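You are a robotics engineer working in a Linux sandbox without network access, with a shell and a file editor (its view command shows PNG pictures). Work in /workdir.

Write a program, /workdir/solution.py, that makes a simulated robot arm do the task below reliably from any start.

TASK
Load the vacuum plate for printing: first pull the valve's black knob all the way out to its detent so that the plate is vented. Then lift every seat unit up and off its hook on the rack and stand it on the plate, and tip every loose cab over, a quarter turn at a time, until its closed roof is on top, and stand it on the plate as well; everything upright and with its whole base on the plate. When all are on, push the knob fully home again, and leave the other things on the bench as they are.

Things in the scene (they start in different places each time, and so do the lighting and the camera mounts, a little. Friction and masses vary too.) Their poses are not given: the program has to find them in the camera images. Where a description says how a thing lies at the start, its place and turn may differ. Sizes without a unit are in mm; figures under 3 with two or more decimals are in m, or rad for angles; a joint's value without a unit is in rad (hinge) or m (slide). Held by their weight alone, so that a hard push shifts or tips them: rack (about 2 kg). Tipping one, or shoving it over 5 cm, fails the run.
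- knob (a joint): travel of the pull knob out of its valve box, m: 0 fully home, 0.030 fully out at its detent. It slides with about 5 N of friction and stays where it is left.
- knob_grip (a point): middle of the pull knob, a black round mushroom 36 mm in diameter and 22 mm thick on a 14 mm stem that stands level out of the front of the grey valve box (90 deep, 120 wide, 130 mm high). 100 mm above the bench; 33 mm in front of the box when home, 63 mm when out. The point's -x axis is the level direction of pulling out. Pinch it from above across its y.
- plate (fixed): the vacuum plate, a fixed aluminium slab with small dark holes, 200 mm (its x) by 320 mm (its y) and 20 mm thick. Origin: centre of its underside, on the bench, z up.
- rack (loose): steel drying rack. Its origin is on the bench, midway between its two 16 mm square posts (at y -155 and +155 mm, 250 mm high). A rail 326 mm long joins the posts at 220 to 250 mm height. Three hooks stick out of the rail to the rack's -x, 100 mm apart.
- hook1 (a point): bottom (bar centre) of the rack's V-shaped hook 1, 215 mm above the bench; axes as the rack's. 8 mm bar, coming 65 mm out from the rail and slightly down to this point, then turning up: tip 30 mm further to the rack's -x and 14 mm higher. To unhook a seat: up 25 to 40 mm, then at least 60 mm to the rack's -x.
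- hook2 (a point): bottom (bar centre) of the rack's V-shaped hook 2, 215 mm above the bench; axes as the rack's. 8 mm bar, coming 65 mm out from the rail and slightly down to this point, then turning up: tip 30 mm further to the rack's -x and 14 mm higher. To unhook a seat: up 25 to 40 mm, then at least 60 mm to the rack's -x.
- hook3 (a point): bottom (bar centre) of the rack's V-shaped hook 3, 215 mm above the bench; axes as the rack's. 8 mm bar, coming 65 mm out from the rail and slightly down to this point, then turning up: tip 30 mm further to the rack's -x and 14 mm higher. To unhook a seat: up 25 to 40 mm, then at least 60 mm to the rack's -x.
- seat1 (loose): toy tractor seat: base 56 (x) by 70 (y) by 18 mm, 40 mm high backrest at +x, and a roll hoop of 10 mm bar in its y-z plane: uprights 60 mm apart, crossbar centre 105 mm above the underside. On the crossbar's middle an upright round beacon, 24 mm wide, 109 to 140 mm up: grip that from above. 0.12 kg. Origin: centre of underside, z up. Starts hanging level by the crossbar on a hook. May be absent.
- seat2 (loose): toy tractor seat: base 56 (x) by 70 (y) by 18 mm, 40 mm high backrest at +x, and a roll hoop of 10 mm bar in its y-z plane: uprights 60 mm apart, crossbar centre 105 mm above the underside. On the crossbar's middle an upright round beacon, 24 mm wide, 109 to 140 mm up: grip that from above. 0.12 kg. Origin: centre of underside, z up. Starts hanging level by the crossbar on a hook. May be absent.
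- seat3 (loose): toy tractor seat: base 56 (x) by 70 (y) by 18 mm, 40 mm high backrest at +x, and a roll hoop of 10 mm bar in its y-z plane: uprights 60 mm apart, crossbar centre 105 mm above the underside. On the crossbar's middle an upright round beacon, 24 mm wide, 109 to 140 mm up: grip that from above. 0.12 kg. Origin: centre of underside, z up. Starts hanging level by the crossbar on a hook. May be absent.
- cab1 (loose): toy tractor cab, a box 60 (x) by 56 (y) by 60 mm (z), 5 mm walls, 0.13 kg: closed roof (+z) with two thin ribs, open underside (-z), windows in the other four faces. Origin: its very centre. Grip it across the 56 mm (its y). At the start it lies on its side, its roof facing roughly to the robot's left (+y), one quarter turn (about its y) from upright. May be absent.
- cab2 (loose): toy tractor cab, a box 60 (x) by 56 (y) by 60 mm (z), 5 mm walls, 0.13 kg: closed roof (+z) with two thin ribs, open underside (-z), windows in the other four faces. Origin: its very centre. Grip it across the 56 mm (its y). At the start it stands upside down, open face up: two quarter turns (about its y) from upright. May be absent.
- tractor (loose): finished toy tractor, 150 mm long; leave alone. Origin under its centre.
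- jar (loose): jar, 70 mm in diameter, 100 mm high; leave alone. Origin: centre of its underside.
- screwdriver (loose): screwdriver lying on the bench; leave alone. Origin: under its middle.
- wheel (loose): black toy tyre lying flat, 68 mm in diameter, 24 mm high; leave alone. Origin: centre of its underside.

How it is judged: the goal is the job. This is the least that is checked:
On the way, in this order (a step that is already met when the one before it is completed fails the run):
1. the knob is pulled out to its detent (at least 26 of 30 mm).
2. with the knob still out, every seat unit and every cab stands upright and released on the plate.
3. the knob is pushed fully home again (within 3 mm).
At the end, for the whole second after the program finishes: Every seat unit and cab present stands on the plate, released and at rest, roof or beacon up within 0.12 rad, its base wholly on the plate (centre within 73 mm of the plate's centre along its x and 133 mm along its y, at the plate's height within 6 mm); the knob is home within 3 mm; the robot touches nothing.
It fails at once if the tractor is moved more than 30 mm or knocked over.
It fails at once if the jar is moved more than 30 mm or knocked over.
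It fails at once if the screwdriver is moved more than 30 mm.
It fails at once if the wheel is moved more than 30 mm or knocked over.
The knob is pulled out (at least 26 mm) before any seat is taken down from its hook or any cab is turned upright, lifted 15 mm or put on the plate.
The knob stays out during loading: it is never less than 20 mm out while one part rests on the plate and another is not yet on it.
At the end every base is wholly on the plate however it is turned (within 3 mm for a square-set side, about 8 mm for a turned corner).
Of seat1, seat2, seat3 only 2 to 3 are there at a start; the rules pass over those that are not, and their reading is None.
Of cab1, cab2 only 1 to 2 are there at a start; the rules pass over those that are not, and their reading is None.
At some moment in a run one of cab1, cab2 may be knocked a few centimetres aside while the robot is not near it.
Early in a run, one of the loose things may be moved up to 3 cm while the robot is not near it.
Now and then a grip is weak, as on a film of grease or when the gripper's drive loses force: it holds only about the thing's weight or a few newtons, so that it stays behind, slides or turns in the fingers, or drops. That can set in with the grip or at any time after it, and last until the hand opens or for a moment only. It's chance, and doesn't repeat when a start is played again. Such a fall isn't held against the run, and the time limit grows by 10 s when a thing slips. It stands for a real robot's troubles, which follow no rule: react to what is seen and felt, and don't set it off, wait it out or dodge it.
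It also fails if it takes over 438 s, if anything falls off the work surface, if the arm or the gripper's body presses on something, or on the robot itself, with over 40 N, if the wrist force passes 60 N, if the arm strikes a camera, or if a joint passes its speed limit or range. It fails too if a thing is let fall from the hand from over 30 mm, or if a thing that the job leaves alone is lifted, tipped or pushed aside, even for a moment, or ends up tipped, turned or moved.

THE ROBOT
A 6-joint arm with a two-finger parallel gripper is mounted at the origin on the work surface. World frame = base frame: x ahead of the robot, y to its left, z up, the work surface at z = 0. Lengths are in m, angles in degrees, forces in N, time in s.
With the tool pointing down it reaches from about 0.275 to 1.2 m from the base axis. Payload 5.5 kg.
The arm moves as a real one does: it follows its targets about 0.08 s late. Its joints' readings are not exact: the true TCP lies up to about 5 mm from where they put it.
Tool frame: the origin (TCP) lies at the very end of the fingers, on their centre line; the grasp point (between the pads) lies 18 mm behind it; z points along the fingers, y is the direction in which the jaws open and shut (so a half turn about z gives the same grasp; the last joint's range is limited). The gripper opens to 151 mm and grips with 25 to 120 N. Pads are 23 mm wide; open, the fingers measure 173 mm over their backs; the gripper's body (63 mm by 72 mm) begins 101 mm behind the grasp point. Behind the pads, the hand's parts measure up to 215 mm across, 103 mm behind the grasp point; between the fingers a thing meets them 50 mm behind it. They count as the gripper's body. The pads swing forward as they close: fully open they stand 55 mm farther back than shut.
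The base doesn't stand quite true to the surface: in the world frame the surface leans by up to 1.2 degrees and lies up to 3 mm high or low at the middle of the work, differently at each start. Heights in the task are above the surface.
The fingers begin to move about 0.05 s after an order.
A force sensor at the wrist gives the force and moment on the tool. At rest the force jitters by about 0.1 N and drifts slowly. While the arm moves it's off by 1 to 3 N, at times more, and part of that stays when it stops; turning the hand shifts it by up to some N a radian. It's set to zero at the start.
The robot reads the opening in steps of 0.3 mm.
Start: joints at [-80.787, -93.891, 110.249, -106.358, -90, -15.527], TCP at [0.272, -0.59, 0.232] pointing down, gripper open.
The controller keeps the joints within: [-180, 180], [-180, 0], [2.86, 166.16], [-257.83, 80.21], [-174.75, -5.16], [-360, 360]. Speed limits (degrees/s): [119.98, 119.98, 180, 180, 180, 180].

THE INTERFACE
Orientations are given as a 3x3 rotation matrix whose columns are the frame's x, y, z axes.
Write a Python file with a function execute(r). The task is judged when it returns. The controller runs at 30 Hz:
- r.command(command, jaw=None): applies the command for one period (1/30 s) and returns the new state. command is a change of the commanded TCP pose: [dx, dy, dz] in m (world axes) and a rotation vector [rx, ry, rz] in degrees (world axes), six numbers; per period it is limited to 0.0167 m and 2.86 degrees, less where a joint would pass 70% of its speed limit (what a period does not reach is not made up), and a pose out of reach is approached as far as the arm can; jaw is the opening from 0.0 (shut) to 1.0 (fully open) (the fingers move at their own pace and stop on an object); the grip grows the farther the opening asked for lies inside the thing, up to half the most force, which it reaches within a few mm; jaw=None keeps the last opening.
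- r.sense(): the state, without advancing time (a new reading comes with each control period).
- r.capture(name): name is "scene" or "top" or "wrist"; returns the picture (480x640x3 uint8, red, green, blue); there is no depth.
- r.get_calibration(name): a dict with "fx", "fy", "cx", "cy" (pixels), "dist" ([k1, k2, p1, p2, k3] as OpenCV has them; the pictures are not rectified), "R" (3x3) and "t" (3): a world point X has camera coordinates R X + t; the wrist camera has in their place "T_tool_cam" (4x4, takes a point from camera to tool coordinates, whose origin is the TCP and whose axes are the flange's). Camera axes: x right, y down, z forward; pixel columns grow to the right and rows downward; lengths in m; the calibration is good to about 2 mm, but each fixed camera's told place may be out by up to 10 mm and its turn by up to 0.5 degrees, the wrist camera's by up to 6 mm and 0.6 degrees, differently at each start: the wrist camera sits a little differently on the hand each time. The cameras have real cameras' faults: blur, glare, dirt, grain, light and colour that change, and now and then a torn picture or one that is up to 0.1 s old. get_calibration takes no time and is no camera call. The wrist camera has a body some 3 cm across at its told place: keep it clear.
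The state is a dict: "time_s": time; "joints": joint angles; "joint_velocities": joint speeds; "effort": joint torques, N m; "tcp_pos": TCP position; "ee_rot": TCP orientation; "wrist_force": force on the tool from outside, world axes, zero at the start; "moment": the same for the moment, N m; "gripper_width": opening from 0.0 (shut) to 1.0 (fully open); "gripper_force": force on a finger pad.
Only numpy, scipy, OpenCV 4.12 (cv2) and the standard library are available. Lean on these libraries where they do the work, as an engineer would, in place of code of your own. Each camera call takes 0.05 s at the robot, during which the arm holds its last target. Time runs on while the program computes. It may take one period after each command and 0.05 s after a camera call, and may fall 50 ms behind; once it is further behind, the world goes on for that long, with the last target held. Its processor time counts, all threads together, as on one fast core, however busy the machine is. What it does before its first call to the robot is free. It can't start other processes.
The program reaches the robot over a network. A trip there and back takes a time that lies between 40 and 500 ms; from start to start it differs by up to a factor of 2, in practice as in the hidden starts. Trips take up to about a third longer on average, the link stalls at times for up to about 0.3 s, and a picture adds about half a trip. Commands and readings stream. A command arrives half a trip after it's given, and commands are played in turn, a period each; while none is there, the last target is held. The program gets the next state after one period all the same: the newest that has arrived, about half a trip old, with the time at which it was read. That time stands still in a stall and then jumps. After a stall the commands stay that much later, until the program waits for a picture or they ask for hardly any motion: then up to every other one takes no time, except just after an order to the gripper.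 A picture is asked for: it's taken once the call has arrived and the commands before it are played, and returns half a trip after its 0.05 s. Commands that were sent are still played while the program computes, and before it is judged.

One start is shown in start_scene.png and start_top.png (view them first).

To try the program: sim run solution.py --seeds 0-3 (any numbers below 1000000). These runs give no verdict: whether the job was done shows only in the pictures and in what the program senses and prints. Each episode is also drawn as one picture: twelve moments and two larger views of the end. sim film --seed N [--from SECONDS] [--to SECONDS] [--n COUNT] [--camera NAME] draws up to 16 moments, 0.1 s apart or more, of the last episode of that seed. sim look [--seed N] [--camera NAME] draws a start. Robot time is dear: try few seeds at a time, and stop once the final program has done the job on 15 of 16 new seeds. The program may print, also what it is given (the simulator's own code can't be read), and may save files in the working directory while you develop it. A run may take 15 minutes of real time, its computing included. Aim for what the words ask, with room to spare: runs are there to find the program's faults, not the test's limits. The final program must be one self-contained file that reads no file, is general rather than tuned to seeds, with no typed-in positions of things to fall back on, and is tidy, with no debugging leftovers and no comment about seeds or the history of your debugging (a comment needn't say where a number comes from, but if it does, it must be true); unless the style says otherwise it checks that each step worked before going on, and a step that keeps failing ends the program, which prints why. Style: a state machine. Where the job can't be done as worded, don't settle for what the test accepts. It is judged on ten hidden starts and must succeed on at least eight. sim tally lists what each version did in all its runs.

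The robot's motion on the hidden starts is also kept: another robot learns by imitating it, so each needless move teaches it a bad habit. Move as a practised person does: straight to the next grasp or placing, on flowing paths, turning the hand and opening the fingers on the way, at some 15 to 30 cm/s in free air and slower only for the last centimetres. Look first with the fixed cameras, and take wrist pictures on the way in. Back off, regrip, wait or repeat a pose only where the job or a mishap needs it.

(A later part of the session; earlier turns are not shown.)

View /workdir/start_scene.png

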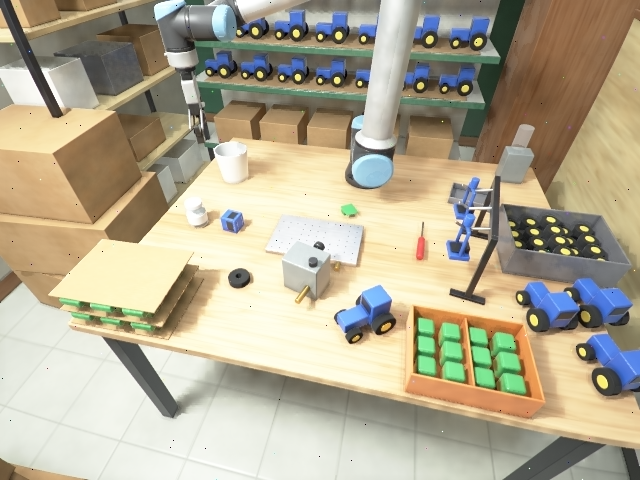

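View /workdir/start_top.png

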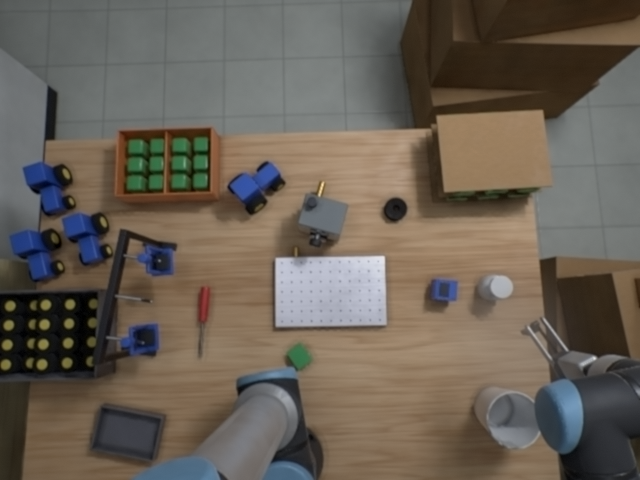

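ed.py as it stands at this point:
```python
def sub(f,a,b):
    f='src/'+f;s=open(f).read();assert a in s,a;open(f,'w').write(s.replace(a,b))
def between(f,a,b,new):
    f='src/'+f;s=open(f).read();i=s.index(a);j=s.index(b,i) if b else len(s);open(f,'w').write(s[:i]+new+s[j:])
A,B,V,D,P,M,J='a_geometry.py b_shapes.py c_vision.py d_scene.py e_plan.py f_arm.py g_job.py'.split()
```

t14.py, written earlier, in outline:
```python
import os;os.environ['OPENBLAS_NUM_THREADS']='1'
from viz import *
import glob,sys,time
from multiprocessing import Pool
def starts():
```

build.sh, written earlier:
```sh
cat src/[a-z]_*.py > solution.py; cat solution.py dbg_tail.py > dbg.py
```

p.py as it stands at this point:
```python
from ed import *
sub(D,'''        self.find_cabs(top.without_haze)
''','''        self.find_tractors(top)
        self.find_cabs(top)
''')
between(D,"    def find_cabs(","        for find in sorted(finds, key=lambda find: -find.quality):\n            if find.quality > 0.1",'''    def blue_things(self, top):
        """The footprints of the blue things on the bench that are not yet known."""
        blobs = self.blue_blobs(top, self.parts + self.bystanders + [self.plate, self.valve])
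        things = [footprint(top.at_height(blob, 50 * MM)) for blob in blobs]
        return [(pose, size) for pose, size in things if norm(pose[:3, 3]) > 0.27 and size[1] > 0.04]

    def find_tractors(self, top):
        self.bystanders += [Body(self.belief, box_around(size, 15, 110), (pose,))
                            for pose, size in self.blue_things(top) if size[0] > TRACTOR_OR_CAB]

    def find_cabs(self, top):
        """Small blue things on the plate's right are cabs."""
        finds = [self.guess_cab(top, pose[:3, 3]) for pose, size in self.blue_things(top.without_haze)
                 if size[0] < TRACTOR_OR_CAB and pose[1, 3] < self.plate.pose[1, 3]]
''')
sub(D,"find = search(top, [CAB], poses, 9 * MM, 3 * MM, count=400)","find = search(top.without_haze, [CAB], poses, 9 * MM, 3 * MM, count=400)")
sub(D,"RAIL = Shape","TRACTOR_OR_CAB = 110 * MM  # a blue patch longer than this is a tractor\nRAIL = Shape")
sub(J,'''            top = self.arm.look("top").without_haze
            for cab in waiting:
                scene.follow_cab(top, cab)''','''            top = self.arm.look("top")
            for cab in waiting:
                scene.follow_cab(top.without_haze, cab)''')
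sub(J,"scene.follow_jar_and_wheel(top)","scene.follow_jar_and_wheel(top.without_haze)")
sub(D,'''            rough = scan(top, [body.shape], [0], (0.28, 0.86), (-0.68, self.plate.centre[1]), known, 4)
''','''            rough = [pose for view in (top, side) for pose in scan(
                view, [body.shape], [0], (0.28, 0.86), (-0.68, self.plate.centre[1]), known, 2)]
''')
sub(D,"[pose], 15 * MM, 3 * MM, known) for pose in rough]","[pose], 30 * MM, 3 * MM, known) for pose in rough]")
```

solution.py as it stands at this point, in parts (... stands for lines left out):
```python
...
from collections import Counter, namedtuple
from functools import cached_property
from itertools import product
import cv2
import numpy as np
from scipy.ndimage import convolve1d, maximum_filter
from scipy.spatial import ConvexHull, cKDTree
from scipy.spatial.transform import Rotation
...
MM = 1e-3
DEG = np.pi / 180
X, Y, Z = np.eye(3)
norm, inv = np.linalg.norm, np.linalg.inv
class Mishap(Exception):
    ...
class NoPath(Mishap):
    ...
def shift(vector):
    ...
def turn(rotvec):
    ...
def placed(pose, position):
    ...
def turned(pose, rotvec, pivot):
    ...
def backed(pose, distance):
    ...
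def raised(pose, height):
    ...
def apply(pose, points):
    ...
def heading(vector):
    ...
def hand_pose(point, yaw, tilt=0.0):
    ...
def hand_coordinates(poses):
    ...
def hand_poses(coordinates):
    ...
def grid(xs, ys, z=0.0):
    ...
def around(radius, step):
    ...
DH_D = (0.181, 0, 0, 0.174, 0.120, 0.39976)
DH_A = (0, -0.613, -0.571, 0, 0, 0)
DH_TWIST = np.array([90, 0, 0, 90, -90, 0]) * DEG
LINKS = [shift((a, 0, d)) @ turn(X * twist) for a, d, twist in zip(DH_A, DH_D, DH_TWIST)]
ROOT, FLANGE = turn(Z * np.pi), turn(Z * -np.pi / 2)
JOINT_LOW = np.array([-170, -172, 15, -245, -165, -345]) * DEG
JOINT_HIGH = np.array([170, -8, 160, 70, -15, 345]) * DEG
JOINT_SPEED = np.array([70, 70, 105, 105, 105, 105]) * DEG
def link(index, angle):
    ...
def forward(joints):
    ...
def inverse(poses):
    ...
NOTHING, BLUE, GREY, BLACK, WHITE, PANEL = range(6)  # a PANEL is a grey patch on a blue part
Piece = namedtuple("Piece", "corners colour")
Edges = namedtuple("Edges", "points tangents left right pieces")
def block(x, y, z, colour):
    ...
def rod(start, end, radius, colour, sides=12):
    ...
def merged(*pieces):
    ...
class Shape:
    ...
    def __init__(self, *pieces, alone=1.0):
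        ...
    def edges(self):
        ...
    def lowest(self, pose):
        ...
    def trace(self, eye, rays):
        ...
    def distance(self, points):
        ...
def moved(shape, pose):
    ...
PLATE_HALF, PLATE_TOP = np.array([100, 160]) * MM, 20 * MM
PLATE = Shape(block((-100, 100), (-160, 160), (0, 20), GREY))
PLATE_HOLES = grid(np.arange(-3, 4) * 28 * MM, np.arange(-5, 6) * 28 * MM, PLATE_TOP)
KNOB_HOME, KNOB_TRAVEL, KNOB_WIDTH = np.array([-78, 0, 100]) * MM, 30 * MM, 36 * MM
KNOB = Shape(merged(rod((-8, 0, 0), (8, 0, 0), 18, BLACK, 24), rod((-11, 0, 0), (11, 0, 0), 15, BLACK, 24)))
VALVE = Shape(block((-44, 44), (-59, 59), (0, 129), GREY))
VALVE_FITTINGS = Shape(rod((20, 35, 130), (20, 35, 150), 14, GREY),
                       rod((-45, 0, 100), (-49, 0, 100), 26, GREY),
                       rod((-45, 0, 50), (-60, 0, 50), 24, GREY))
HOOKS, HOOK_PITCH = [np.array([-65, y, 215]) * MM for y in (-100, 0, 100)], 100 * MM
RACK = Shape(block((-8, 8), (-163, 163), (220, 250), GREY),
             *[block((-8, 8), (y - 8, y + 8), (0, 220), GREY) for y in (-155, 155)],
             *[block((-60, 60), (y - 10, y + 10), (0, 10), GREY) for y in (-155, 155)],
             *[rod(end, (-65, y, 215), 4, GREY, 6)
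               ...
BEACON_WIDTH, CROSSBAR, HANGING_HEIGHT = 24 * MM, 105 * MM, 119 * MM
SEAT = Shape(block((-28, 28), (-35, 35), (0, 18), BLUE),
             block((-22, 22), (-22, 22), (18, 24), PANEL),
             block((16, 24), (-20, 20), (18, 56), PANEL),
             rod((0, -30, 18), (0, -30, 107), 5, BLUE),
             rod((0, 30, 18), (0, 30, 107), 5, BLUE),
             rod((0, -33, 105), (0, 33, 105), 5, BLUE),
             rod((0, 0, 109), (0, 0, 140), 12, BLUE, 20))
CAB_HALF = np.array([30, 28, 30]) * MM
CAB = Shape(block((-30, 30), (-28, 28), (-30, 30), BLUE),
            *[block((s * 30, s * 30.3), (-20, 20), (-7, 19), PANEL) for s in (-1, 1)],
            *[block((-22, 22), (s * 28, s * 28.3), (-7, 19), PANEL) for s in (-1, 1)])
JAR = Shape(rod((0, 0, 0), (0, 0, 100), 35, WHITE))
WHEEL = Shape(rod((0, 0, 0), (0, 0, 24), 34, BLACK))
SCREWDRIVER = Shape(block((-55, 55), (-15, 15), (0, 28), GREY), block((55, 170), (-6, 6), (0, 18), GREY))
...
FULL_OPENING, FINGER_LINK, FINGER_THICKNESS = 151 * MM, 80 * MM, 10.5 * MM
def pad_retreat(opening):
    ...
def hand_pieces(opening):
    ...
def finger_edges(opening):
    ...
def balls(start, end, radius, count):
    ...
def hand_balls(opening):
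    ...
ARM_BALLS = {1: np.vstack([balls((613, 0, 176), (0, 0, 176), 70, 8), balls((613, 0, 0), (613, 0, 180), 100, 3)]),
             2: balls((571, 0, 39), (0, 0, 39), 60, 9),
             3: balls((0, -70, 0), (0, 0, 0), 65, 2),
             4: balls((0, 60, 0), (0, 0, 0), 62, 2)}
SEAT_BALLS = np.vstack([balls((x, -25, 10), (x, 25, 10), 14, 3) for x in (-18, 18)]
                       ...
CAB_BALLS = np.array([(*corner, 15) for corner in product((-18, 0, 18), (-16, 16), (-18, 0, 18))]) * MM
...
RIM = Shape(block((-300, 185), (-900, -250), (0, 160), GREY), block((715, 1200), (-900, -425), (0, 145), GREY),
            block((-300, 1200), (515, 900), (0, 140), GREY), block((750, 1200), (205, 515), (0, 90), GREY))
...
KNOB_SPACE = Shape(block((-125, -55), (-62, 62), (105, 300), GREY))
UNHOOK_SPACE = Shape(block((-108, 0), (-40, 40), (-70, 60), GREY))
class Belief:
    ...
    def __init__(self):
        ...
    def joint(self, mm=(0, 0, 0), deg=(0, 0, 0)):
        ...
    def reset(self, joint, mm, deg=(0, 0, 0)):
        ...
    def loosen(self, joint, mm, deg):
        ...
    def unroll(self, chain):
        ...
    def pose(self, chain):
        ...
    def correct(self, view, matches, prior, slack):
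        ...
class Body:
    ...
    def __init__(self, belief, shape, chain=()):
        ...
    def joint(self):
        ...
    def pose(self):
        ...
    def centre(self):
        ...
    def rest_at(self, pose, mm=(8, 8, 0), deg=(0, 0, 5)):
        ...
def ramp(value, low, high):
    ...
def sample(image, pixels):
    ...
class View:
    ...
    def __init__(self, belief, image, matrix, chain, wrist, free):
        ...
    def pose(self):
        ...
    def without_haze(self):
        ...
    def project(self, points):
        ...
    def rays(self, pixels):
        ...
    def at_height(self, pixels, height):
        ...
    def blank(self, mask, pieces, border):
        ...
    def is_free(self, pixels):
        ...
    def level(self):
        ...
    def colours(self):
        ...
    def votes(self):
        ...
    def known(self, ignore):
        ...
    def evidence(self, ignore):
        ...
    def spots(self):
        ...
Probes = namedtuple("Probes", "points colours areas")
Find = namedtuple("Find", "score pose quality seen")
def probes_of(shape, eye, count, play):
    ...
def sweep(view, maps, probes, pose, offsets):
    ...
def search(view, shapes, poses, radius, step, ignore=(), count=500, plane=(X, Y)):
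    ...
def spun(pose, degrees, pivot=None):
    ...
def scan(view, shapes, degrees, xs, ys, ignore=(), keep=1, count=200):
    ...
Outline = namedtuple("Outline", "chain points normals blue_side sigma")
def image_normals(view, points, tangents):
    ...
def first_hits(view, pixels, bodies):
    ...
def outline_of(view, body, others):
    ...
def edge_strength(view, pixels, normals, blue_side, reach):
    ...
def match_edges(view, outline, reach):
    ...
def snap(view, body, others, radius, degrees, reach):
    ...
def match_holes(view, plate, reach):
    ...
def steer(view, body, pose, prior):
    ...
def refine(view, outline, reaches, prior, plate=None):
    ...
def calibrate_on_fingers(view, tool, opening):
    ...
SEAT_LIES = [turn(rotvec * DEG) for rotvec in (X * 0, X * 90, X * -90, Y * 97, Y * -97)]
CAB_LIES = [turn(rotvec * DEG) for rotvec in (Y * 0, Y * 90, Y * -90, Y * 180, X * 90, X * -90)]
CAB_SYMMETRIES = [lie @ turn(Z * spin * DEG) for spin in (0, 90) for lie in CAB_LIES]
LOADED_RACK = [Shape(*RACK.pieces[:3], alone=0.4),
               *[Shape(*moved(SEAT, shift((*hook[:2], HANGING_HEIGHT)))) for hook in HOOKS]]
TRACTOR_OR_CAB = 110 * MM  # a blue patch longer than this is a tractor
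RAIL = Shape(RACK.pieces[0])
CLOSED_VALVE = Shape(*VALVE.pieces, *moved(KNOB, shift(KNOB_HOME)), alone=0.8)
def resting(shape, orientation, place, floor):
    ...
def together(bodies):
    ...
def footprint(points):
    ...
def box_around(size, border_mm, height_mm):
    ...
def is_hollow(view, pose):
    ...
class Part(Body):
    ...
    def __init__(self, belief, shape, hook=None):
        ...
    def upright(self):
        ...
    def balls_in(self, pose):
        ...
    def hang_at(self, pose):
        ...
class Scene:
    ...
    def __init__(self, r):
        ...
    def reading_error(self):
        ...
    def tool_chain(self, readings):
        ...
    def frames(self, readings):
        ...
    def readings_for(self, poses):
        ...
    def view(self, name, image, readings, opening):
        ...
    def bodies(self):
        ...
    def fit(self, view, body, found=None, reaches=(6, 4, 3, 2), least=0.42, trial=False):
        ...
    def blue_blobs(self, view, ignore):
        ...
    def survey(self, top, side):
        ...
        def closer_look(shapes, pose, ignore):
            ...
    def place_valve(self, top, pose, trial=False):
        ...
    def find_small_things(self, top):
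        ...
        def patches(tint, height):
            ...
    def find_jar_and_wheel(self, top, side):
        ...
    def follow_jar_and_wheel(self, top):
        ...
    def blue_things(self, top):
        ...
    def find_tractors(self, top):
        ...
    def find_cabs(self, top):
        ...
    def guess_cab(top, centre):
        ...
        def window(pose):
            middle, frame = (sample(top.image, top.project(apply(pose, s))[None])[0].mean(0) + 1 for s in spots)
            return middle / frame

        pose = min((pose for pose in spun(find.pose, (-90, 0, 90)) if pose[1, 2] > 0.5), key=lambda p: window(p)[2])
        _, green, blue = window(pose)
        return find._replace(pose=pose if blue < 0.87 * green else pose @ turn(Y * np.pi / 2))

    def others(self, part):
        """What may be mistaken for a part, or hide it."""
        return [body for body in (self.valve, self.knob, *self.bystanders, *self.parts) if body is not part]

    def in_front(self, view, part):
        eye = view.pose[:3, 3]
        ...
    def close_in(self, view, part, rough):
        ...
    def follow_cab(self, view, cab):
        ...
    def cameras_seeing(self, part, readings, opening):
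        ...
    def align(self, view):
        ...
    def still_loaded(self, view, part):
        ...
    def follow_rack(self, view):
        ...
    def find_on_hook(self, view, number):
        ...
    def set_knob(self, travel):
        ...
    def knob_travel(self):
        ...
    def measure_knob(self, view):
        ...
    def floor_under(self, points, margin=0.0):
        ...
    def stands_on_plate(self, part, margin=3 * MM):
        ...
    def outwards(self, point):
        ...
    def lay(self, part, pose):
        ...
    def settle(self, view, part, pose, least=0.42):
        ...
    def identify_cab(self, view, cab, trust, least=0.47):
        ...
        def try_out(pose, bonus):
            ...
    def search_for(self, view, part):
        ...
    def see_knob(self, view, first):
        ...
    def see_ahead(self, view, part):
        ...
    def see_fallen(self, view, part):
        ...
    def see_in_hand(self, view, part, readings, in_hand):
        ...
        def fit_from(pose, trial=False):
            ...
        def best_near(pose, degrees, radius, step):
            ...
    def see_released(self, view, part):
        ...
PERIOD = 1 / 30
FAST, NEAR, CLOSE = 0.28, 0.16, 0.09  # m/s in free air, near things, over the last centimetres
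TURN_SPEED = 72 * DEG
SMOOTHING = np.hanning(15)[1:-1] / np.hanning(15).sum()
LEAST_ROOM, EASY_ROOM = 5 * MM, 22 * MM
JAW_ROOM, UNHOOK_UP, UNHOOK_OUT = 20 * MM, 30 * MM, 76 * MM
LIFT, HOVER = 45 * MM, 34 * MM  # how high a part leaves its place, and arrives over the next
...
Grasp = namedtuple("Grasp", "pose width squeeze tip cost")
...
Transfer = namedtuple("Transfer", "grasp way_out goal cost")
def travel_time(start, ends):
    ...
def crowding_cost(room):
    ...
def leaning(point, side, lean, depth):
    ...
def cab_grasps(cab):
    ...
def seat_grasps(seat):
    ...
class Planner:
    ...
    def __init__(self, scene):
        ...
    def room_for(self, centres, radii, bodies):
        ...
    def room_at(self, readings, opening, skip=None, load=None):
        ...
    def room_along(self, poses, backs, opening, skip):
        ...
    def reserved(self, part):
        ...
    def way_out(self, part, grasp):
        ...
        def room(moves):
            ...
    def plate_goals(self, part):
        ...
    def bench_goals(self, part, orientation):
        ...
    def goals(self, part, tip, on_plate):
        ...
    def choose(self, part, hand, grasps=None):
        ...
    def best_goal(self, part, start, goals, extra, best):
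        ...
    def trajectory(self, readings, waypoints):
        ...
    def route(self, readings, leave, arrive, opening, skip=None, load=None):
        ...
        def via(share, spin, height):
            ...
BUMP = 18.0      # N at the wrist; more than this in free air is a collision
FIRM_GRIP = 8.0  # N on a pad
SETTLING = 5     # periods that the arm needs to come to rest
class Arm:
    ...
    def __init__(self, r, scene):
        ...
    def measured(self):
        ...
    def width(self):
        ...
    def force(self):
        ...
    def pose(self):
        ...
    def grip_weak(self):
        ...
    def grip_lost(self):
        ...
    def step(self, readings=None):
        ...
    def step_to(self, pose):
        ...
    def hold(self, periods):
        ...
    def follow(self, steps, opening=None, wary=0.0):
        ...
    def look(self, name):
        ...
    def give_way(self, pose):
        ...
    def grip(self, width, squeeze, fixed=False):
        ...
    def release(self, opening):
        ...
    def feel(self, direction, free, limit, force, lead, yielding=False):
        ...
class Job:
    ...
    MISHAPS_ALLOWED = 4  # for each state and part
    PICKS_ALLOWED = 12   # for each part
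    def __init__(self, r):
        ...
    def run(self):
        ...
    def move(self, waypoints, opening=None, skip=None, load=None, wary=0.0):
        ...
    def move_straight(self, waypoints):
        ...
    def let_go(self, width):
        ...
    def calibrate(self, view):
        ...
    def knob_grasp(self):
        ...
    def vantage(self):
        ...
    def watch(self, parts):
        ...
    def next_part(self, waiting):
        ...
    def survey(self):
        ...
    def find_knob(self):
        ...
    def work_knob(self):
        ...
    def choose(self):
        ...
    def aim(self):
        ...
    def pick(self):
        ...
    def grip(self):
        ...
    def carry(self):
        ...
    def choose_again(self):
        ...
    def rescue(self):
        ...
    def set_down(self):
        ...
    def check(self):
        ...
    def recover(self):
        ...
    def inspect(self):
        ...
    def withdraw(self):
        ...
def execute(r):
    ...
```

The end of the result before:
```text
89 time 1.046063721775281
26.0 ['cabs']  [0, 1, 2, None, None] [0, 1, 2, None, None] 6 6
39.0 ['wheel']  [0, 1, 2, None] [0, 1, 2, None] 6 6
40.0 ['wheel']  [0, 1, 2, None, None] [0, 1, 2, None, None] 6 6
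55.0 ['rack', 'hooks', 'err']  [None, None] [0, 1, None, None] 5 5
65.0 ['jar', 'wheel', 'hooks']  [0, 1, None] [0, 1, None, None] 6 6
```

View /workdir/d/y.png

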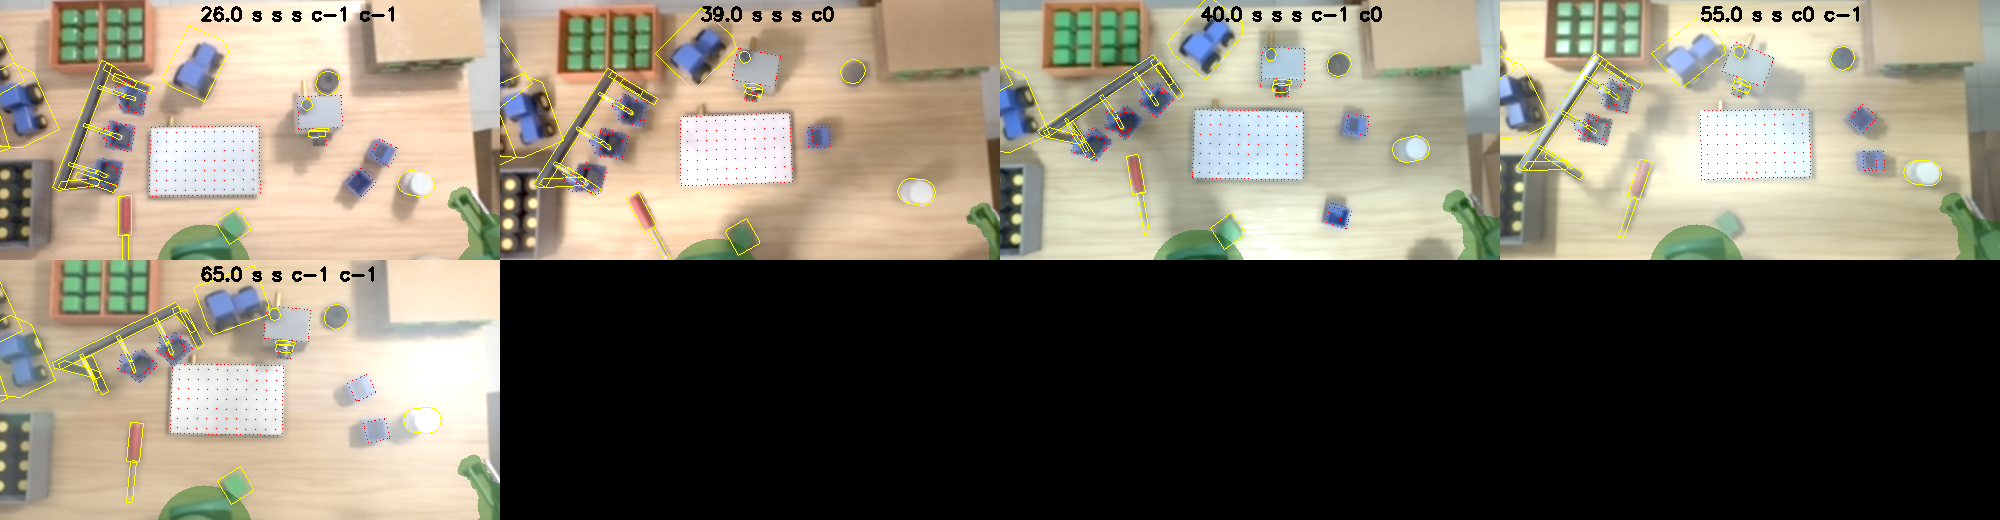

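```bash
cd /workdir && cat > p.py <<'E'
from ed import *
between(D,"    def find_cabs(","    def others(",'''    def find_cabs(self, top):
        """Small blue things on the plate's right are cabs. Of two, the one more like it lies on its side."""
        guesses = [self.guess_cab(top, pose[:3, 3]) for pose, size in self.blue_things(top.without_haze)
                   if size[0] < TRACTOR_OR_CAB and pose[1, 3] < self.plate.pose[1, 3]]
        guesses = [(find, tint) for find, tint in guesses if find.quality > 0.1 and find.seen > 0.8]
        guesses.sort(key=lambda guess: -guess[0].quality)
        guesses = guesses[:2 - sum(part.shape is CAB for part in self.parts)]
        limit = np.mean([tint for _, tint in guesses]) if len(guesses) == 2 else 0.87
        for find, tint in guesses:
            pose = find.pose if tint < limit else find.pose @ turn(Y * np.pi / 2)
            self.parts.append(Part(self.belief, CAB).rest_at(pose))

    @staticmethod
    def guess_cab(top, centre):
        """A cab taken to lie on its side, and how blue its window is: less than its frame, if it does."""
        roof_to_the_left = turn(Z * np.pi / 2) @ turn(Y * np.pi / 2)
        poses = spun(resting(CAB, roof_to_the_left, centre, 0), range(-42, 43, 6))
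        find = search(top.without_haze, [CAB], poses, 9 * MM, 3 * MM, count=400)
        spots = [np.array(list(product([-30], (-10, 0, 10), zs))) * MM for zs in ((0, 6, 12), (-19, -15))]

        def window(pose):
            middle, frame = (sample(top.image, top.project(apply(pose, s))[None])[0].mean(0) + 1 for s in spots)
            return middle / frame

        pose = min((pose for pose in spun(find.pose, (-90, 0, 90)) if pose[1, 2] > 0.5), key=lambda p: window(p)[2])
        _, green, blue = window(pose)
        return find._replace(pose=pose), blue / green

''')
E
python3 p.py && sh build.sh; timeout 900 python3 t14.py cmp
cat > t15.py <<'E'
from t14 import *
def two(a):
    k,cal,im,q=a;sc=S.Scene(R(cal));V={n:sc.view(n,im[n],q,.151) for n in im};o=[];g=S.Scene.guess_cab
    def spy(t,c):
        r=g(t,c);o.append((round(r[0].quality,2),round(r[0].seen,2),round(float(r[1]),2)));return r
    sc.guess_cab=spy;sc.survey(V['top'],V['scene']);c=[p.centre for p in sc.parts if p.shape is S.CAB]
    sq=[round(S.search(V['top'],[S.SEAT],S.spun(sc.rack.pose@S.shift((*h[:2],S.HANGING_HEIGHT)),range(-24,25,6)),.015,.0025).quality,2) for h in S.HOOKS]
    return k,o,round(np.linalg.norm(c[0]-c[-1]),3),sq
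r=Pool(4).map(two,list(starts()))
print(sorted(float(x[0]) for a in r for x in a[1])[:12]);print(sorted(float(x[1]) for a in r for x in a[1])[:5]);print(sorted(x[2] for a in r for x in a[1]));print(sorted(float(a[2]) for a in r if a[2])[:8]);print(sorted(float(x) for a in r for x in a[3])[:70])
E
timeout 600 python3 t15.py
```

```bash
cd /workdir && timeout 3000 python3 t2.py "list(range(36,66))+list(range(136,166))" 2>&1 | cut -c1-220 | tail -70
```

```text
89 time 1.0294895953820224
39.0 ['wheel']  [0, 1, 2, None] [0, 1, 2, None] 6 6
40.0 ['wheel']  [0, 1, 2, None, None] [0, 1, 2, None, None] 6 6
41.0 ['cabs']  [0, 1, 2, None, None] [0, 1, 2, None, None] 6 6
55.0 ['rack', 'hooks', 'err']  [None, None] [0, 1, None, None] 5 5
65.0 ['jar', 'wheel', 'hooks']  [0, 1, None] [0, 1, None, None] 6 6
[0.78, 0.79, 0.8, 0.82, 0.82, 0.83, 0.83, 0.84, 0.84, 0.84, 0.84, 0.84]
[1.0, 1.0, 1.0, 1.0, 1.0]
[0.71, 0.76, 0.77, 0.78, 0.78, 0.78, 0.78, 0.79, 0.79, 0.79, 0.79, 0.79, 0.79, 0.79, 0.79, 0.8, 0.8, 0.8, 0.8, 0.8, 0.8, 0.81, 0.81, 0.81, 0.81, 0.81, 0.81, 0.81, 0.81, 0.81, 0.82, 0.82, 0.82, 0.82, 0.82, 0.82, 0.82, 0.82, 0.82, 0.82, 0.83, 0.83, 0.83, 0.83, 0.83, 0.83, 0.83, 0.83, 0.83, 0.84, 0.84, 0.84, 0.84, 0.85, 0.85, 0.85, 0.85, 0.86, 0.86, 0.86, 0.86, 0.87, 0.87, 0.87, 0.89, 0.89, 0.89, 0.89, 0.89, 0.94, 0.95, 0.96, 0.96, 0.96, 0.97, 0.98, 0.98, 0.98, 0.99, 1.01, 1.01, 1.01, 1.03, 1.04, 1.04, 1.05, 1.06, 1.07, 1.08, 1.08, 1.09, 1.09, 1.12, 1.13, 1.13, 1.14, 1.15, 1.15, 1.16, 1.16, 1.17, 1.18, 1.19, 1.2, 1.2, 1.2, 1.21, 1.21, 1.23, 1.23, 1.23, 1.24, 1.24, 1.25, 1.28, 1.3, 1.31, 1.31, 1.31, 1.35, 1.36, 1.37, 1.37, 1.39, 1.41, 1.41, 1.44, 1.45, 1.45, 1.47, 1.48, 1.48, 1.64, 1.64, 1.7]
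[0.101, 0.103, 0.103, 0.105, 0.107, 0.108, 0.113, 0.119]
[-1.01, -1.0, -1.0, -0.98, -0.98, -0.97, -0.96, -0.96, -0.96, -0.96, -0.96, -0.96, -0.96, -0.96, -0.96, -0.95, -0.95, -0.93, -0.93, -0.89, -0.88, -0.88, -0.88, -0.87, -0.86, -0.86, -0.86, -0.86, -0.86, -0.81, -0.81, -0.8, -0.79, -0.77, -0.77, -0.76, -0.75, -0.74, -0.74, -0.72, -0.69, -0.66, -0.66, -0.65, 0.09, 0.1, 0.11, 0.14, 0.15, 0.27, 0.29, 0.29, 0.36, 0.38, 0.42, 0.43, 0.44, 0.48, 0.49, 0.51, 0.51, 0.52, 0.53, 0.53, 0.53, 0.54, 0.55, 0.55, 0.57, 0.57]
```

```text
36 low22 T31 cpu3.0/0.4 s[0>0 w24 o2 r22/44 t30 @-60,108] s[0>0 w24 o2 r21/28 t30 @60,108] s[0>0 w24 o2 r20/28 t42 @60,12] c[-35>55 w56 o1 r29/19 t94 @-60,-72] k35
37 low22 T35 cpu4.9/1.1 s[0>0 w24 o2 r23/26 t29 @48,12] s[0>0 w24 o2 r22/30 t29 @-48,84] AGAIN s[0>0 w24 o2 r19/30 t29 @-48,0] c[-45>45 w56 o1 r28/28 t150 @63,-249] c[-45>45 w56 o1 r25/20 t91 @-60,-108] k35
38 low22 T30 cpu2.9/0.4 s[0>0 w24 o2 r16/41 t0 @48,120] s[0>0 w24 o2 r15/28 t6 @-48,120] s[0>0 w24 o2 r20/44 t0 @-48,36] c[35>-55 w56 o1 r29/27 t90 @-60,-108] k35
39 low22 T31 cpu3.0/0.4 s[0>0 w24 o2 r18/44 t9 @48,120] s[0>0 w24 o2 r20/28 t15 @-48,120] s[0>0 w24 o2 r19/44 t21 @-48,36] c[-45>45 w56 o1 r28/28 t90 @-60,-108] k35
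40 low22 T42 cpu4.0/0.4 s[0>0 w24 o2 r23/44 t42 @48,120] s[0>0 w24 o2 r22/28 t42 @-48,120] s[0>0 w24 o2 r20/44 t36 @-48,36] c[35>-55 w56 o1 r26/27 t91 @88,-281] c[35>-55 w56 o1 r29/27 t90 @-60,-108] c[55>-35 w56 o1 r22/2
41 low22 T42 cpu3.9/0.4 s[0>0 w24 o2 r13/44 t9 @48,120] s[0>0 w24 o2 r20/28 t15 @-48,120] s[0>0 w24 o2 r20/44 t15 @-48,36] c[45>-45 w56 o1 r22/28 t90 @-60,-108] c[-35>55 w56 o1 r21/27 t150 @130,-325] c[-35>55 w56 o1 r29/
42 low22 T42 cpu4.3/0.5 s[0>0 w24 o2 r20/44 t28 @48,120] s[0>0 w24 o2 r23/28 t34 @-48,120] s[0>0 w24 o2 r21/44 t28 @-48,36] c[35>-55 w56 o1 r29/27 t91 @27,-323] c[45>-45 w56 o1 r28/28 t91 @-60,-108] c[55>-35 w56 o1 r27/2
43 low16 T44 cpu4.3/0.5 s[0>0 w24 o2 r19/44 t17 @48,120] s[0>0 w24 o2 r22/28 t23 @-48,120] s[0>0 w24 o2 r22/44 t17 @-48,36] c[-45>45 w56 o1 r6/28 t93 @-60,-108] c[45>-45 w56 o1 r27/28 t127 @58,-405] c[35>-55 w56 o1 r25/1
44 low22 T32 cpu2.7/0.4 s[0>0 w24 o2 r24/44 t15 @48,120] s[0>0 w24 o2 r18/28 t9 @-48,120] s[0>0 w24 o2 r23/44 t21 @48,36] c[45>-45 w56 o1 r22/28 t90 @60,-108] k35
45 low22 T31 cpu4.4/0.6 s[0>0 w24 o2 r19/28 t37 @-48,60] s[0>0 w24 o2 r18/9 t37 @48,36] s[0>0 w24 o2 r19/44 t37 @-48,-24] c[45>-45 w56 o1 r28/28 t95 @60,-108] k35
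46 low22 T44 cpu3.6/0.4 s[0>0 w24 o2 r21/44 t9 @48,120] s[0>0 w24 o2 r23/28 t3 @-48,120] s[0>0 w24 o2 r21/44 t3 @-48,36] c[45>-45 w56 o1 r17/25 t101 @52,-222] c[35>-55 w56 o1 r29/27 t90 @60,-108] c[35>-55 w56 o1 r22/19 t
47 low22 T41 cpu4.5/0.6 s[0>0 w24 o2 r17/30 t13 @48,36] s[0>0 w24 o2 r20/34 t19 @-48,84] s[0>0 w24 o2 r22/30 t19 @-48,0] c[-45>45 w56 o1 r18/28 t91 @97,-369] c[-45>45 w56 o1 r28/28 t90 @-60,-108] c[-45>45 w56 o1 r28/19 t
48 low22 T25 cpu1.6/0.3 s[0>0 w24 o2 r20/44 t1 @-48,120] s[0>0 w24 o2 r21/28 t5 @48,120] c[-35>55 w56 o1 r20/27 t90 @-60,-108] k35
49 low22 T31 cpu2.2/0.5 s[0>0 w24 o2 r20/44 t9 @-48,120] s[0>0 w24 o2 r18/28 t15 @48,120] c[-45>45 w56 o1 r26/22 t91 @-45,-342] c[-45>45 w56 o1 r28/28 t90 @-60,-108] k35
50 low18 T41 cpu3.9/0.5 s[0>0 w24 o2 r23/44 t7 @48,120] s[0>0 w24 o2 r23/28 t1 @-48,120] s[0>0 w24 o2 r22/44 t7 @-48,36] c[45>-45 w56 o1 r26/28 t93 @-60,-108] c[35>-55 w56 o1 r16/27 t101 @58,-370] c[45>-45 w56 o1 r23/22 
51 low22 T42 cpu4.7/0.6 s[0>0 w24 o2 r20/40 t43 @48,120] s[0>0 w24 o2 r22/28 t43 @-48,120] s[0>0 w24 o2 r18/44 t31 @-48,36] c[25>-65 w56 o1 r30/26 t90 @41,-300] c[45>-45 w56 o1 r20/28 t90 @-60,-108] c[45>-45 w56 o1 r28/1
52 low18 T45 cpu4.5/0.6 s[0>0 w24 o2 r20/44 t29 @48,120] s[0>0 w24 o2 r23/28 t35 @-48,120] s[0>0 w24 o2 r24/44 t35 @-48,36] c[55>-35 w56 o1 r8/29 t94 @-60,-108] c[-45>45 w56 o1 r19/28 t162 @28,-403] c[-55>35 w56 o1 r17/1
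53 low22 T32 cpu2.0/0.3 s[0>0 w24 o2 r18/44 t7 @48,120] s[0>0 w24 o2 r18/28 t1 @-48,120] c[-25>65 w56 o1 r30/17 t127 @170,-259] c[-45>45 w56 o1 r16/28 t124 @-60,-108] k35
54 low22 T31 cpu2.1/0.4 s[0>0 w24 o2 r22/44 t4 @-48,120] s[0>0 w24 o2 r21/44 t4 @-48,36] c[-35>55 w56 o1 r29/27 t95 @167,-331] c[-45>45 w56 o1 r28/28 t90 @60,-108] k35
55 low22 T36 cpu2.7/0.3 s[0>0 w24 o2 r21/44 t15 @48,120] s[0>0 w24 o2 r19/28 t15 @-48,120] c[-35>55 w56 o1 r18/23 t101 @65,-310] c[-45>45 w56 o1 r27/28 t90 @60,-108] c[-45>45 w56 o1 r28/20 t90 @-60,-108] k31
56 low22 T38 cpu3.5/0.6 s[0>0 w24 o2 r23/44 t49 @-48,120] s[0>0 w24 o2 r19/19 t47 @48,72] c[45>-45 w56 o1 r28/21 t91 @-108,-300] c[45>-45 w56 o1 r28/28 t90 @-60,-108] c[35>-55 w56 o1 r24/15 t141 @48,-36] k35
57 low16 T43 cpu4.4/0.7 s[0>0 w24 o2 r15/44 t4 @48,120] s[0>0 w24 o2 r17/28 t10 @-48,120] s[0>0 w24 o2 r22/44 t2 @-48,36] c[-45>45 w56 o1 r28/27 t95 @8,-301] c[-35>55 w56 o1 r27/27 t90 @-60,-108] c[-45>45 w56 o1 r11/18 t
58 low22 T35 cpu2.9/0.5 s[0>0 w24 o2 r21/44 t6 @48,120] s[0>0 w24 o2 r20/28 t12 @-48,120] c[-45>45 w56 o1 r28/21 t91 @118,-315] c[-45>45 w56 o1 r23/28 t90 @60,-108] c[-45>45 w56 o1 r28/20 t91 @-60,-108] k35
59 low22 T32 cpu2.6/0.4 s[0>0 w24 o2 r15/44 t11 @48,120] s[0>0 w24 o2 r16/28 t5 @-48,120] s[0>0 w24 o2 r16/44 t5 @48,36] c[35>-55 w56 o1 r29/27 t97 @-60,-108] k35
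60 low22 T37 cpu3.3/0.5 s[0>0 w24 o2 r20/44 t15 @48,120] s[0>0 w24 o2 r21/28 t15 @-48,120] c[-25>65 w56 o1 r19/21 t95 @-100,-221] c[-45>45 w56 o1 r28/28 t91 @-60,-108] c[-35>55 w56 o1 r29/15 t112 @-48,12] k35
61 low22 T30 cpu2.3/0.4 s[0>0 w24 o2 r19/44 t9 @-48,120] s[0>0 w24 o2 r19/28 t9 @48,120] c[45>-45 w56 o1 r28/28 t95 @-238,-347] c[45>-45 w56 o1 r28/28 t90 @-60,-108] k35
62 low22 T31 cpu2.9/0.4 s[0>0 w24 o2 r19/44 t19 @48,120] s[0>0 w24 o2 r19/28 t13 @-48,120] s[0>0 w24 o2 r18/44 t19 @48,36] c[45>-45 w56 o1 r28/28 t91 @60,-108] k35
63 low22 T42 cpu4.4/0.6 s[0>0 w24 o2 r23/44 t36 @-60,108] s[0>0 w24 o2 r23/39 t48 @48,120] s[0>0 w24 o2 r22/38 t42 @-48,24] c[25>-65 w56 o1 r30/26 t94 @-60,-108] c[45>-45 w56 o1 r28/24 t91 @113,-394] c[45>-45 w56 o1 r28/
64 low22 T36 cpu3.3/0.5 s[0>0 w24 o2 r19/44 t8 @48,120] s[0>0 w24 o2 r22/28 t20 @-48,120] s[0>0 w24 o2 r19/44 t14 @48,36] c[-45>45 w56 o1 r28/27 t91 @103,-370] c[-45>45 w56 o1 r28/28 t91 @-60,-108] k35
65 low22 T36 cpu3.4/0.5 s[0>0 w24 o2 r20/44 t45 @-60,108] s[0>0 w24 o2 r20/21 t45 @48,108] c[-45>45 w56 o1 r16/28 t93 @-60,-108] c[-35>55 w56 o1 r29/27 t91 @-173,-387] c[-45>45 w56 o1 r28/18 t90 @-60,-0] k35
136 low22 T32 cpu3.1/0.5 s[0>0 w24 o2 r22/44 t30 @-60,108] s[0>0 w24 o2 r21/28 t30 @60,108] s[0>0 w24 o2 r20/28 t42 @60,12] c[-35>55 w56 o1 r29/19 t91 @-60,-72] k35
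137 low22 T35 cpu5.0/1.2 s[0>0 w24 o2 r23/26 t29 @48,12] s[0>0 w24 o2 r22/30 t29 @-48,84] AGAIN s[0>0 w24 o2 r19/30 t29 @-48,0] c[-45>45 w56 o1 r28/28 t150 @92,-265] c[-45>45 w56 o1 r28/20 t91 @-60,-108] k35
138 low22 T30 cpu3.0/0.4 s[0>0 w24 o2 r16/41 t0 @48,120] s[0>0 w24 o2 r15/28 t6 @-48,120] s[0>0 w24 o2 r20/44 t0 @-48,36] c[35>-55 w56 o1 r29/27 t90 @-60,-108] k35
139 low22 T31 cpu3.1/0.4 s[0>0 w24 o2 r18/44 t9 @48,120] s[0>0 w24 o2 r20/28 t15 @-48,120] s[0>0 w24 o2 r19/44 t21 @-48,36] c[-45>45 w56 o1 r28/28 t91 @-60,-108] k35
140 low22 T42 cpu4.8/0.6 s[0>0 w24 o2 r23/44 t42 @48,120] s[0>0 w24 o2 r22/28 t42 @-48,120] s[0>0 w24 o2 r20/44 t36 @-48,36] c[35>-55 w56 o1 r28/25 t91 @72,-302] c[35>-55 w56 o1 r29/27 t91 @-60,-108] c[55>-35 w56 o1 r27/
141 low22 T42 cpu4.3/0.4 s[0>0 w24 o2 r13/44 t9 @48,120] s[0>0 w24 o2 r20/28 t15 @-48,120] s[0>0 w24 o2 r20/44 t15 @-48,36] c[35>-55 w56 o1 r29/27 t91 @-60,-108] c[45>-45 w56 o1 r28/28 t101 @133,-352] c[45>-45 w56 o1 r28
142 low20 T42 cpu4.6/0.6 s[0>0 w24 o2 r20/44 t28 @48,120] s[0>0 w24 o2 r23/28 t34 @-48,120] s[0>0 w24 o2 r21/44 t28 @-48,36] c[45>-45 w56 o1 r16/28 t91 @33,-331] c[45>-45 w56 o1 r28/28 t90 @-60,-108] c[55>-35 w56 o1 r27/
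143 low22 T42 cpu4.4/0.5 s[0>0 w24 o2 r19/44 t17 @48,120] s[0>0 w24 o2 r22/28 t23 @-48,120] s[0>0 w24 o2 r22/44 t17 @-48,36] c[-35>55 w56 o1 r29/27 t93 @-60,-108] c[-25>65 w56 o1 r27/25 t91 @130,-387] c[-35>55 w56 o1 r25
144 low22 T32 cpu2.7/0.4 s[0>0 w24 o2 r24/44 t15 @48,120] s[0>0 w24 o2 r18/28 t9 @-48,120] s[0>0 w24 o2 r23/44 t21 @48,36] c[45>-45 w56 o1 r28/28 t90 @60,-108] k35
145 low22 T31 cpu4.6/0.5 s[0>0 w24 o2 r19/28 t37 @-48,60] s[0>0 w24 o2 r18/9 t37 @48,36] s[0>0 w24 o2 r19/44 t37 @-48,-24] c[45>-45 w56 o1 r28/28 t92 @60,-108] k35
146 low7 T44 cpu4.1/0.4 s[0>0 w24 o2 r21/44 t9 @48,120] s[0>0 w24 o2 r23/28 t3 @-48,120] s[0>0 w24 o2 r21/44 t3 @-48,36] c[35>-55 w56 o1 r29/27 t101 @165,-294] c[45>-45 w56 o1 r23/28 t90 @60,-108] c[35>-55 w56 o1 r29/19 
147 low22 T41 cpu5.1/0.7 s[0>0 w24 o2 r17/30 t13 @48,36] s[0>0 w24 o2 r20/34 t19 @-48,84] s[0>0 w24 o2 r22/30 t19 @-48,0] c[-45>45 w56 o1 r28/28 t91 @102,-347] c[-45>45 w56 o1 r28/28 t90 @-60,-108] c[-45>45 w56 o1 r28/19
148 low18 T25 cpu1.8/0.4 s[0>0 w24 o2 r20/44 t1 @-48,120] s[0>0 w24 o2 r21/28 t5 @48,120] c[-35>55 w56 o1 r20/27 t90 @-60,-108] k35
149 low22 T31 cpu2.4/0.5 s[0>0 w24 o2 r20/44 t9 @-48,120] s[0>0 w24 o2 r18/28 t15 @48,120] c[-45>45 w56 o1 r20/28 t91 @-19,-331] c[-45>45 w56 o1 r28/28 t90 @-60,-108] k35
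150 low18 T41 cpu4.6/0.7 s[0>0 w24 o2 r23/44 t7 @48,120] s[0>0 w24 o2 r23/28 t1 @-48,120] s[0>0 w24 o2 r22/44 t7 @-48,36] c[35>-55 w56 o1 r23/27 t91 @-60,-108] c[25>-65 w56 o1 r30/26 t95 @75,-414] c[45>-45 w56 o1 r11/22 
151 low22 T42 cpu4.7/0.6 s[0>0 w24 o2 r20/40 t43 @48,120] s[0>0 w24 o2 r22/28 t43 @-48,120] s[0>0 w24 o2 r18/44 t31 @-48,36] c[25>-65 w56 o1 r30/26 t90 @56,-302] c[35>-55 w56 o1 r29/27 t90 @-60,-108] c[45>-45 w56 o1 r28/
152 low22 T44 cpu4.5/0.5 s[0>0 w24 o2 r20/44 t29 @48,120] s[0>0 w24 o2 r23/28 t35 @-48,120] s[0>0 w24 o2 r24/44 t35 @-48,36] c[25>-65 w56 o1 r13/26 t99 @-60,-108] c[-45>45 w56 o1 r18/28 t175 @31,-400] c[-45>45 w56 o1 r28
153 low22 T30 cpu2.0/0.3 s[0>0 w24 o2 r18/44 t7 @48,120] s[0>0 w24 o2 r18/28 t1 @-48,120] c[25>-65 w56 o1 r26/26 t91 @147,-405] c[35>-55 w56 o1 r28/27 t90 @-60,-108] k35
154 low22 T31 cpu2.2/0.4 s[0>0 w24 o2 r22/44 t4 @-48,120] s[0>0 w24 o2 r21/44 t4 @-48,36] c[-35>55 w56 o1 r29/27 t95 @174,-318] c[-45>45 w56 o1 r28/28 t90 @60,-108] k35
155 low22 T36 cpu2.9/0.4 s[0>0 w24 o2 r21/44 t15 @48,120] s[0>0 w24 o2 r19/28 t15 @-48,120] c[-45>45 w56 o1 r28/28 t90 @-60,-108] c[-35>55 w56 o1 r29/27 t101 @76,-361] c[-45>45 w56 o1 r28/20 t90 @60,-108] k31
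156 low22 T38 cpu4.3/0.7 s[0>0 w24 o2 r23/44 t49 @-48,120] s[0>0 w24 o2 r19/19 t47 @48,72] c[45>-45 w56 o1 r28/21 t91 @-112,-320] c[45>-45 w56 o1 r28/28 t90 @-60,-108] c[35>-55 w56 o1 r29/15 t150 @48,-36] k35
157 low18 T43 cpu4.2/0.6 s[0>0 w24 o2 r15/44 t4 @48,120] s[0>0 w24 o2 r17/28 t10 @-48,120] s[0>0 w24 o2 r22/44 t2 @-48,36] c[-35>55 w56 o1 r17/23 t95 @44,-344] c[-35>55 w56 o1 r29/27 t91 @-60,-108] c[-35>55 w56 o1 r29/14
158 low22 T38 cpu3.5/0.7 s[0>0 w24 o2 r21/44 t6 @48,120] s[0>0 w24 o2 r20/28 t12 @-48,120] c[25>-65 w56 o1 r9/11 t175 @155,-326] c[25>-65 w56 o1 r16/22 t90 @60,-108] c[35>-55 w56 o1 r29/19 t91 @-60,-108] k35
159 low22 T32 cpu2.7/0.4 s[0>0 w24 o2 r15/44 t11 @48,120] s[0>0 w24 o2 r16/28 t5 @-48,120] s[0>0 w24 o2 r16/44 t5 @48,36] c[25>-65 w56 o1 r30/26 t95 @-60,-108] k35
160 low22 T37 cpu3.7/0.7 s[0>0 w24 o2 r20/44 t15 @48,120] s[0>0 w24 o2 r21/28 t15 @-48,120] c[-25>65 w56 o1 r16/20 t101 @-151,-329] c[-35>55 w56 o1 r29/27 t90 @-60,-108] c[-45>45 w56 o1 r21/18 t92 @-60,0] k35
161 low22 T30 cpu2.5/0.4 s[0>0 w24 o2 r19/44 t9 @-48,120] s[0>0 w24 o2 r19/28 t9 @48,120] c[45>-45 w56 o1 r28/28 t101 @-241,-329] c[45>-45 w56 o1 r28/28 t90 @-60,-108] k35
162 low22 T31 cpu3.0/0.4 s[0>0 w24 o2 r19/44 t19 @48,120] s[0>0 w24 o2 r19/28 t13 @-48,120] s[0>0 w24 o2 r18/44 t19 @48,36] c[45>-45 w56 o1 r28/28 t91 @60,-108] k35
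163 low22 T42 cpu4.4/0.5 s[0>0 w24 o2 r23/44 t36 @-60,108] s[0>0 w24 o2 r23/39 t48 @48,120] s[0>0 w24 o2 r22/38 t42 @-48,24] c[25>-65 w56 o1 r30/26 t94 @-60,-108] c[45>-45 w56 o1 r28/27 t91 @138,-444] c[45>-45 w56 o1 r28
164 low22 T36 cpu3.5/0.5 s[0>0 w24 o2 r19/44 t8 @48,120] s[0>0 w24 o2 r22/28 t20 @-48,120] s[0>0 w24 o2 r19/44 t14 @48,36] c[-45>45 w56 o1 r28/28 t95 @69,-350] c[-45>45 w56 o1 r22/28 t90 @-60,-108] k35
165 low21 T36 cpu3.6/0.7 s[0>0 w24 o2 r20/44 t45 @-60,108] s[0>0 w24 o2 r20/21 t45 @48,108] c[-45>45 w56 o1 r28/28 t91 @-60,-108] c[-45>45 w56 o1 r22/28 t91 @-175,-411] c[-35>55 w56 o1 r29/24 t92 @48,12] k35
```

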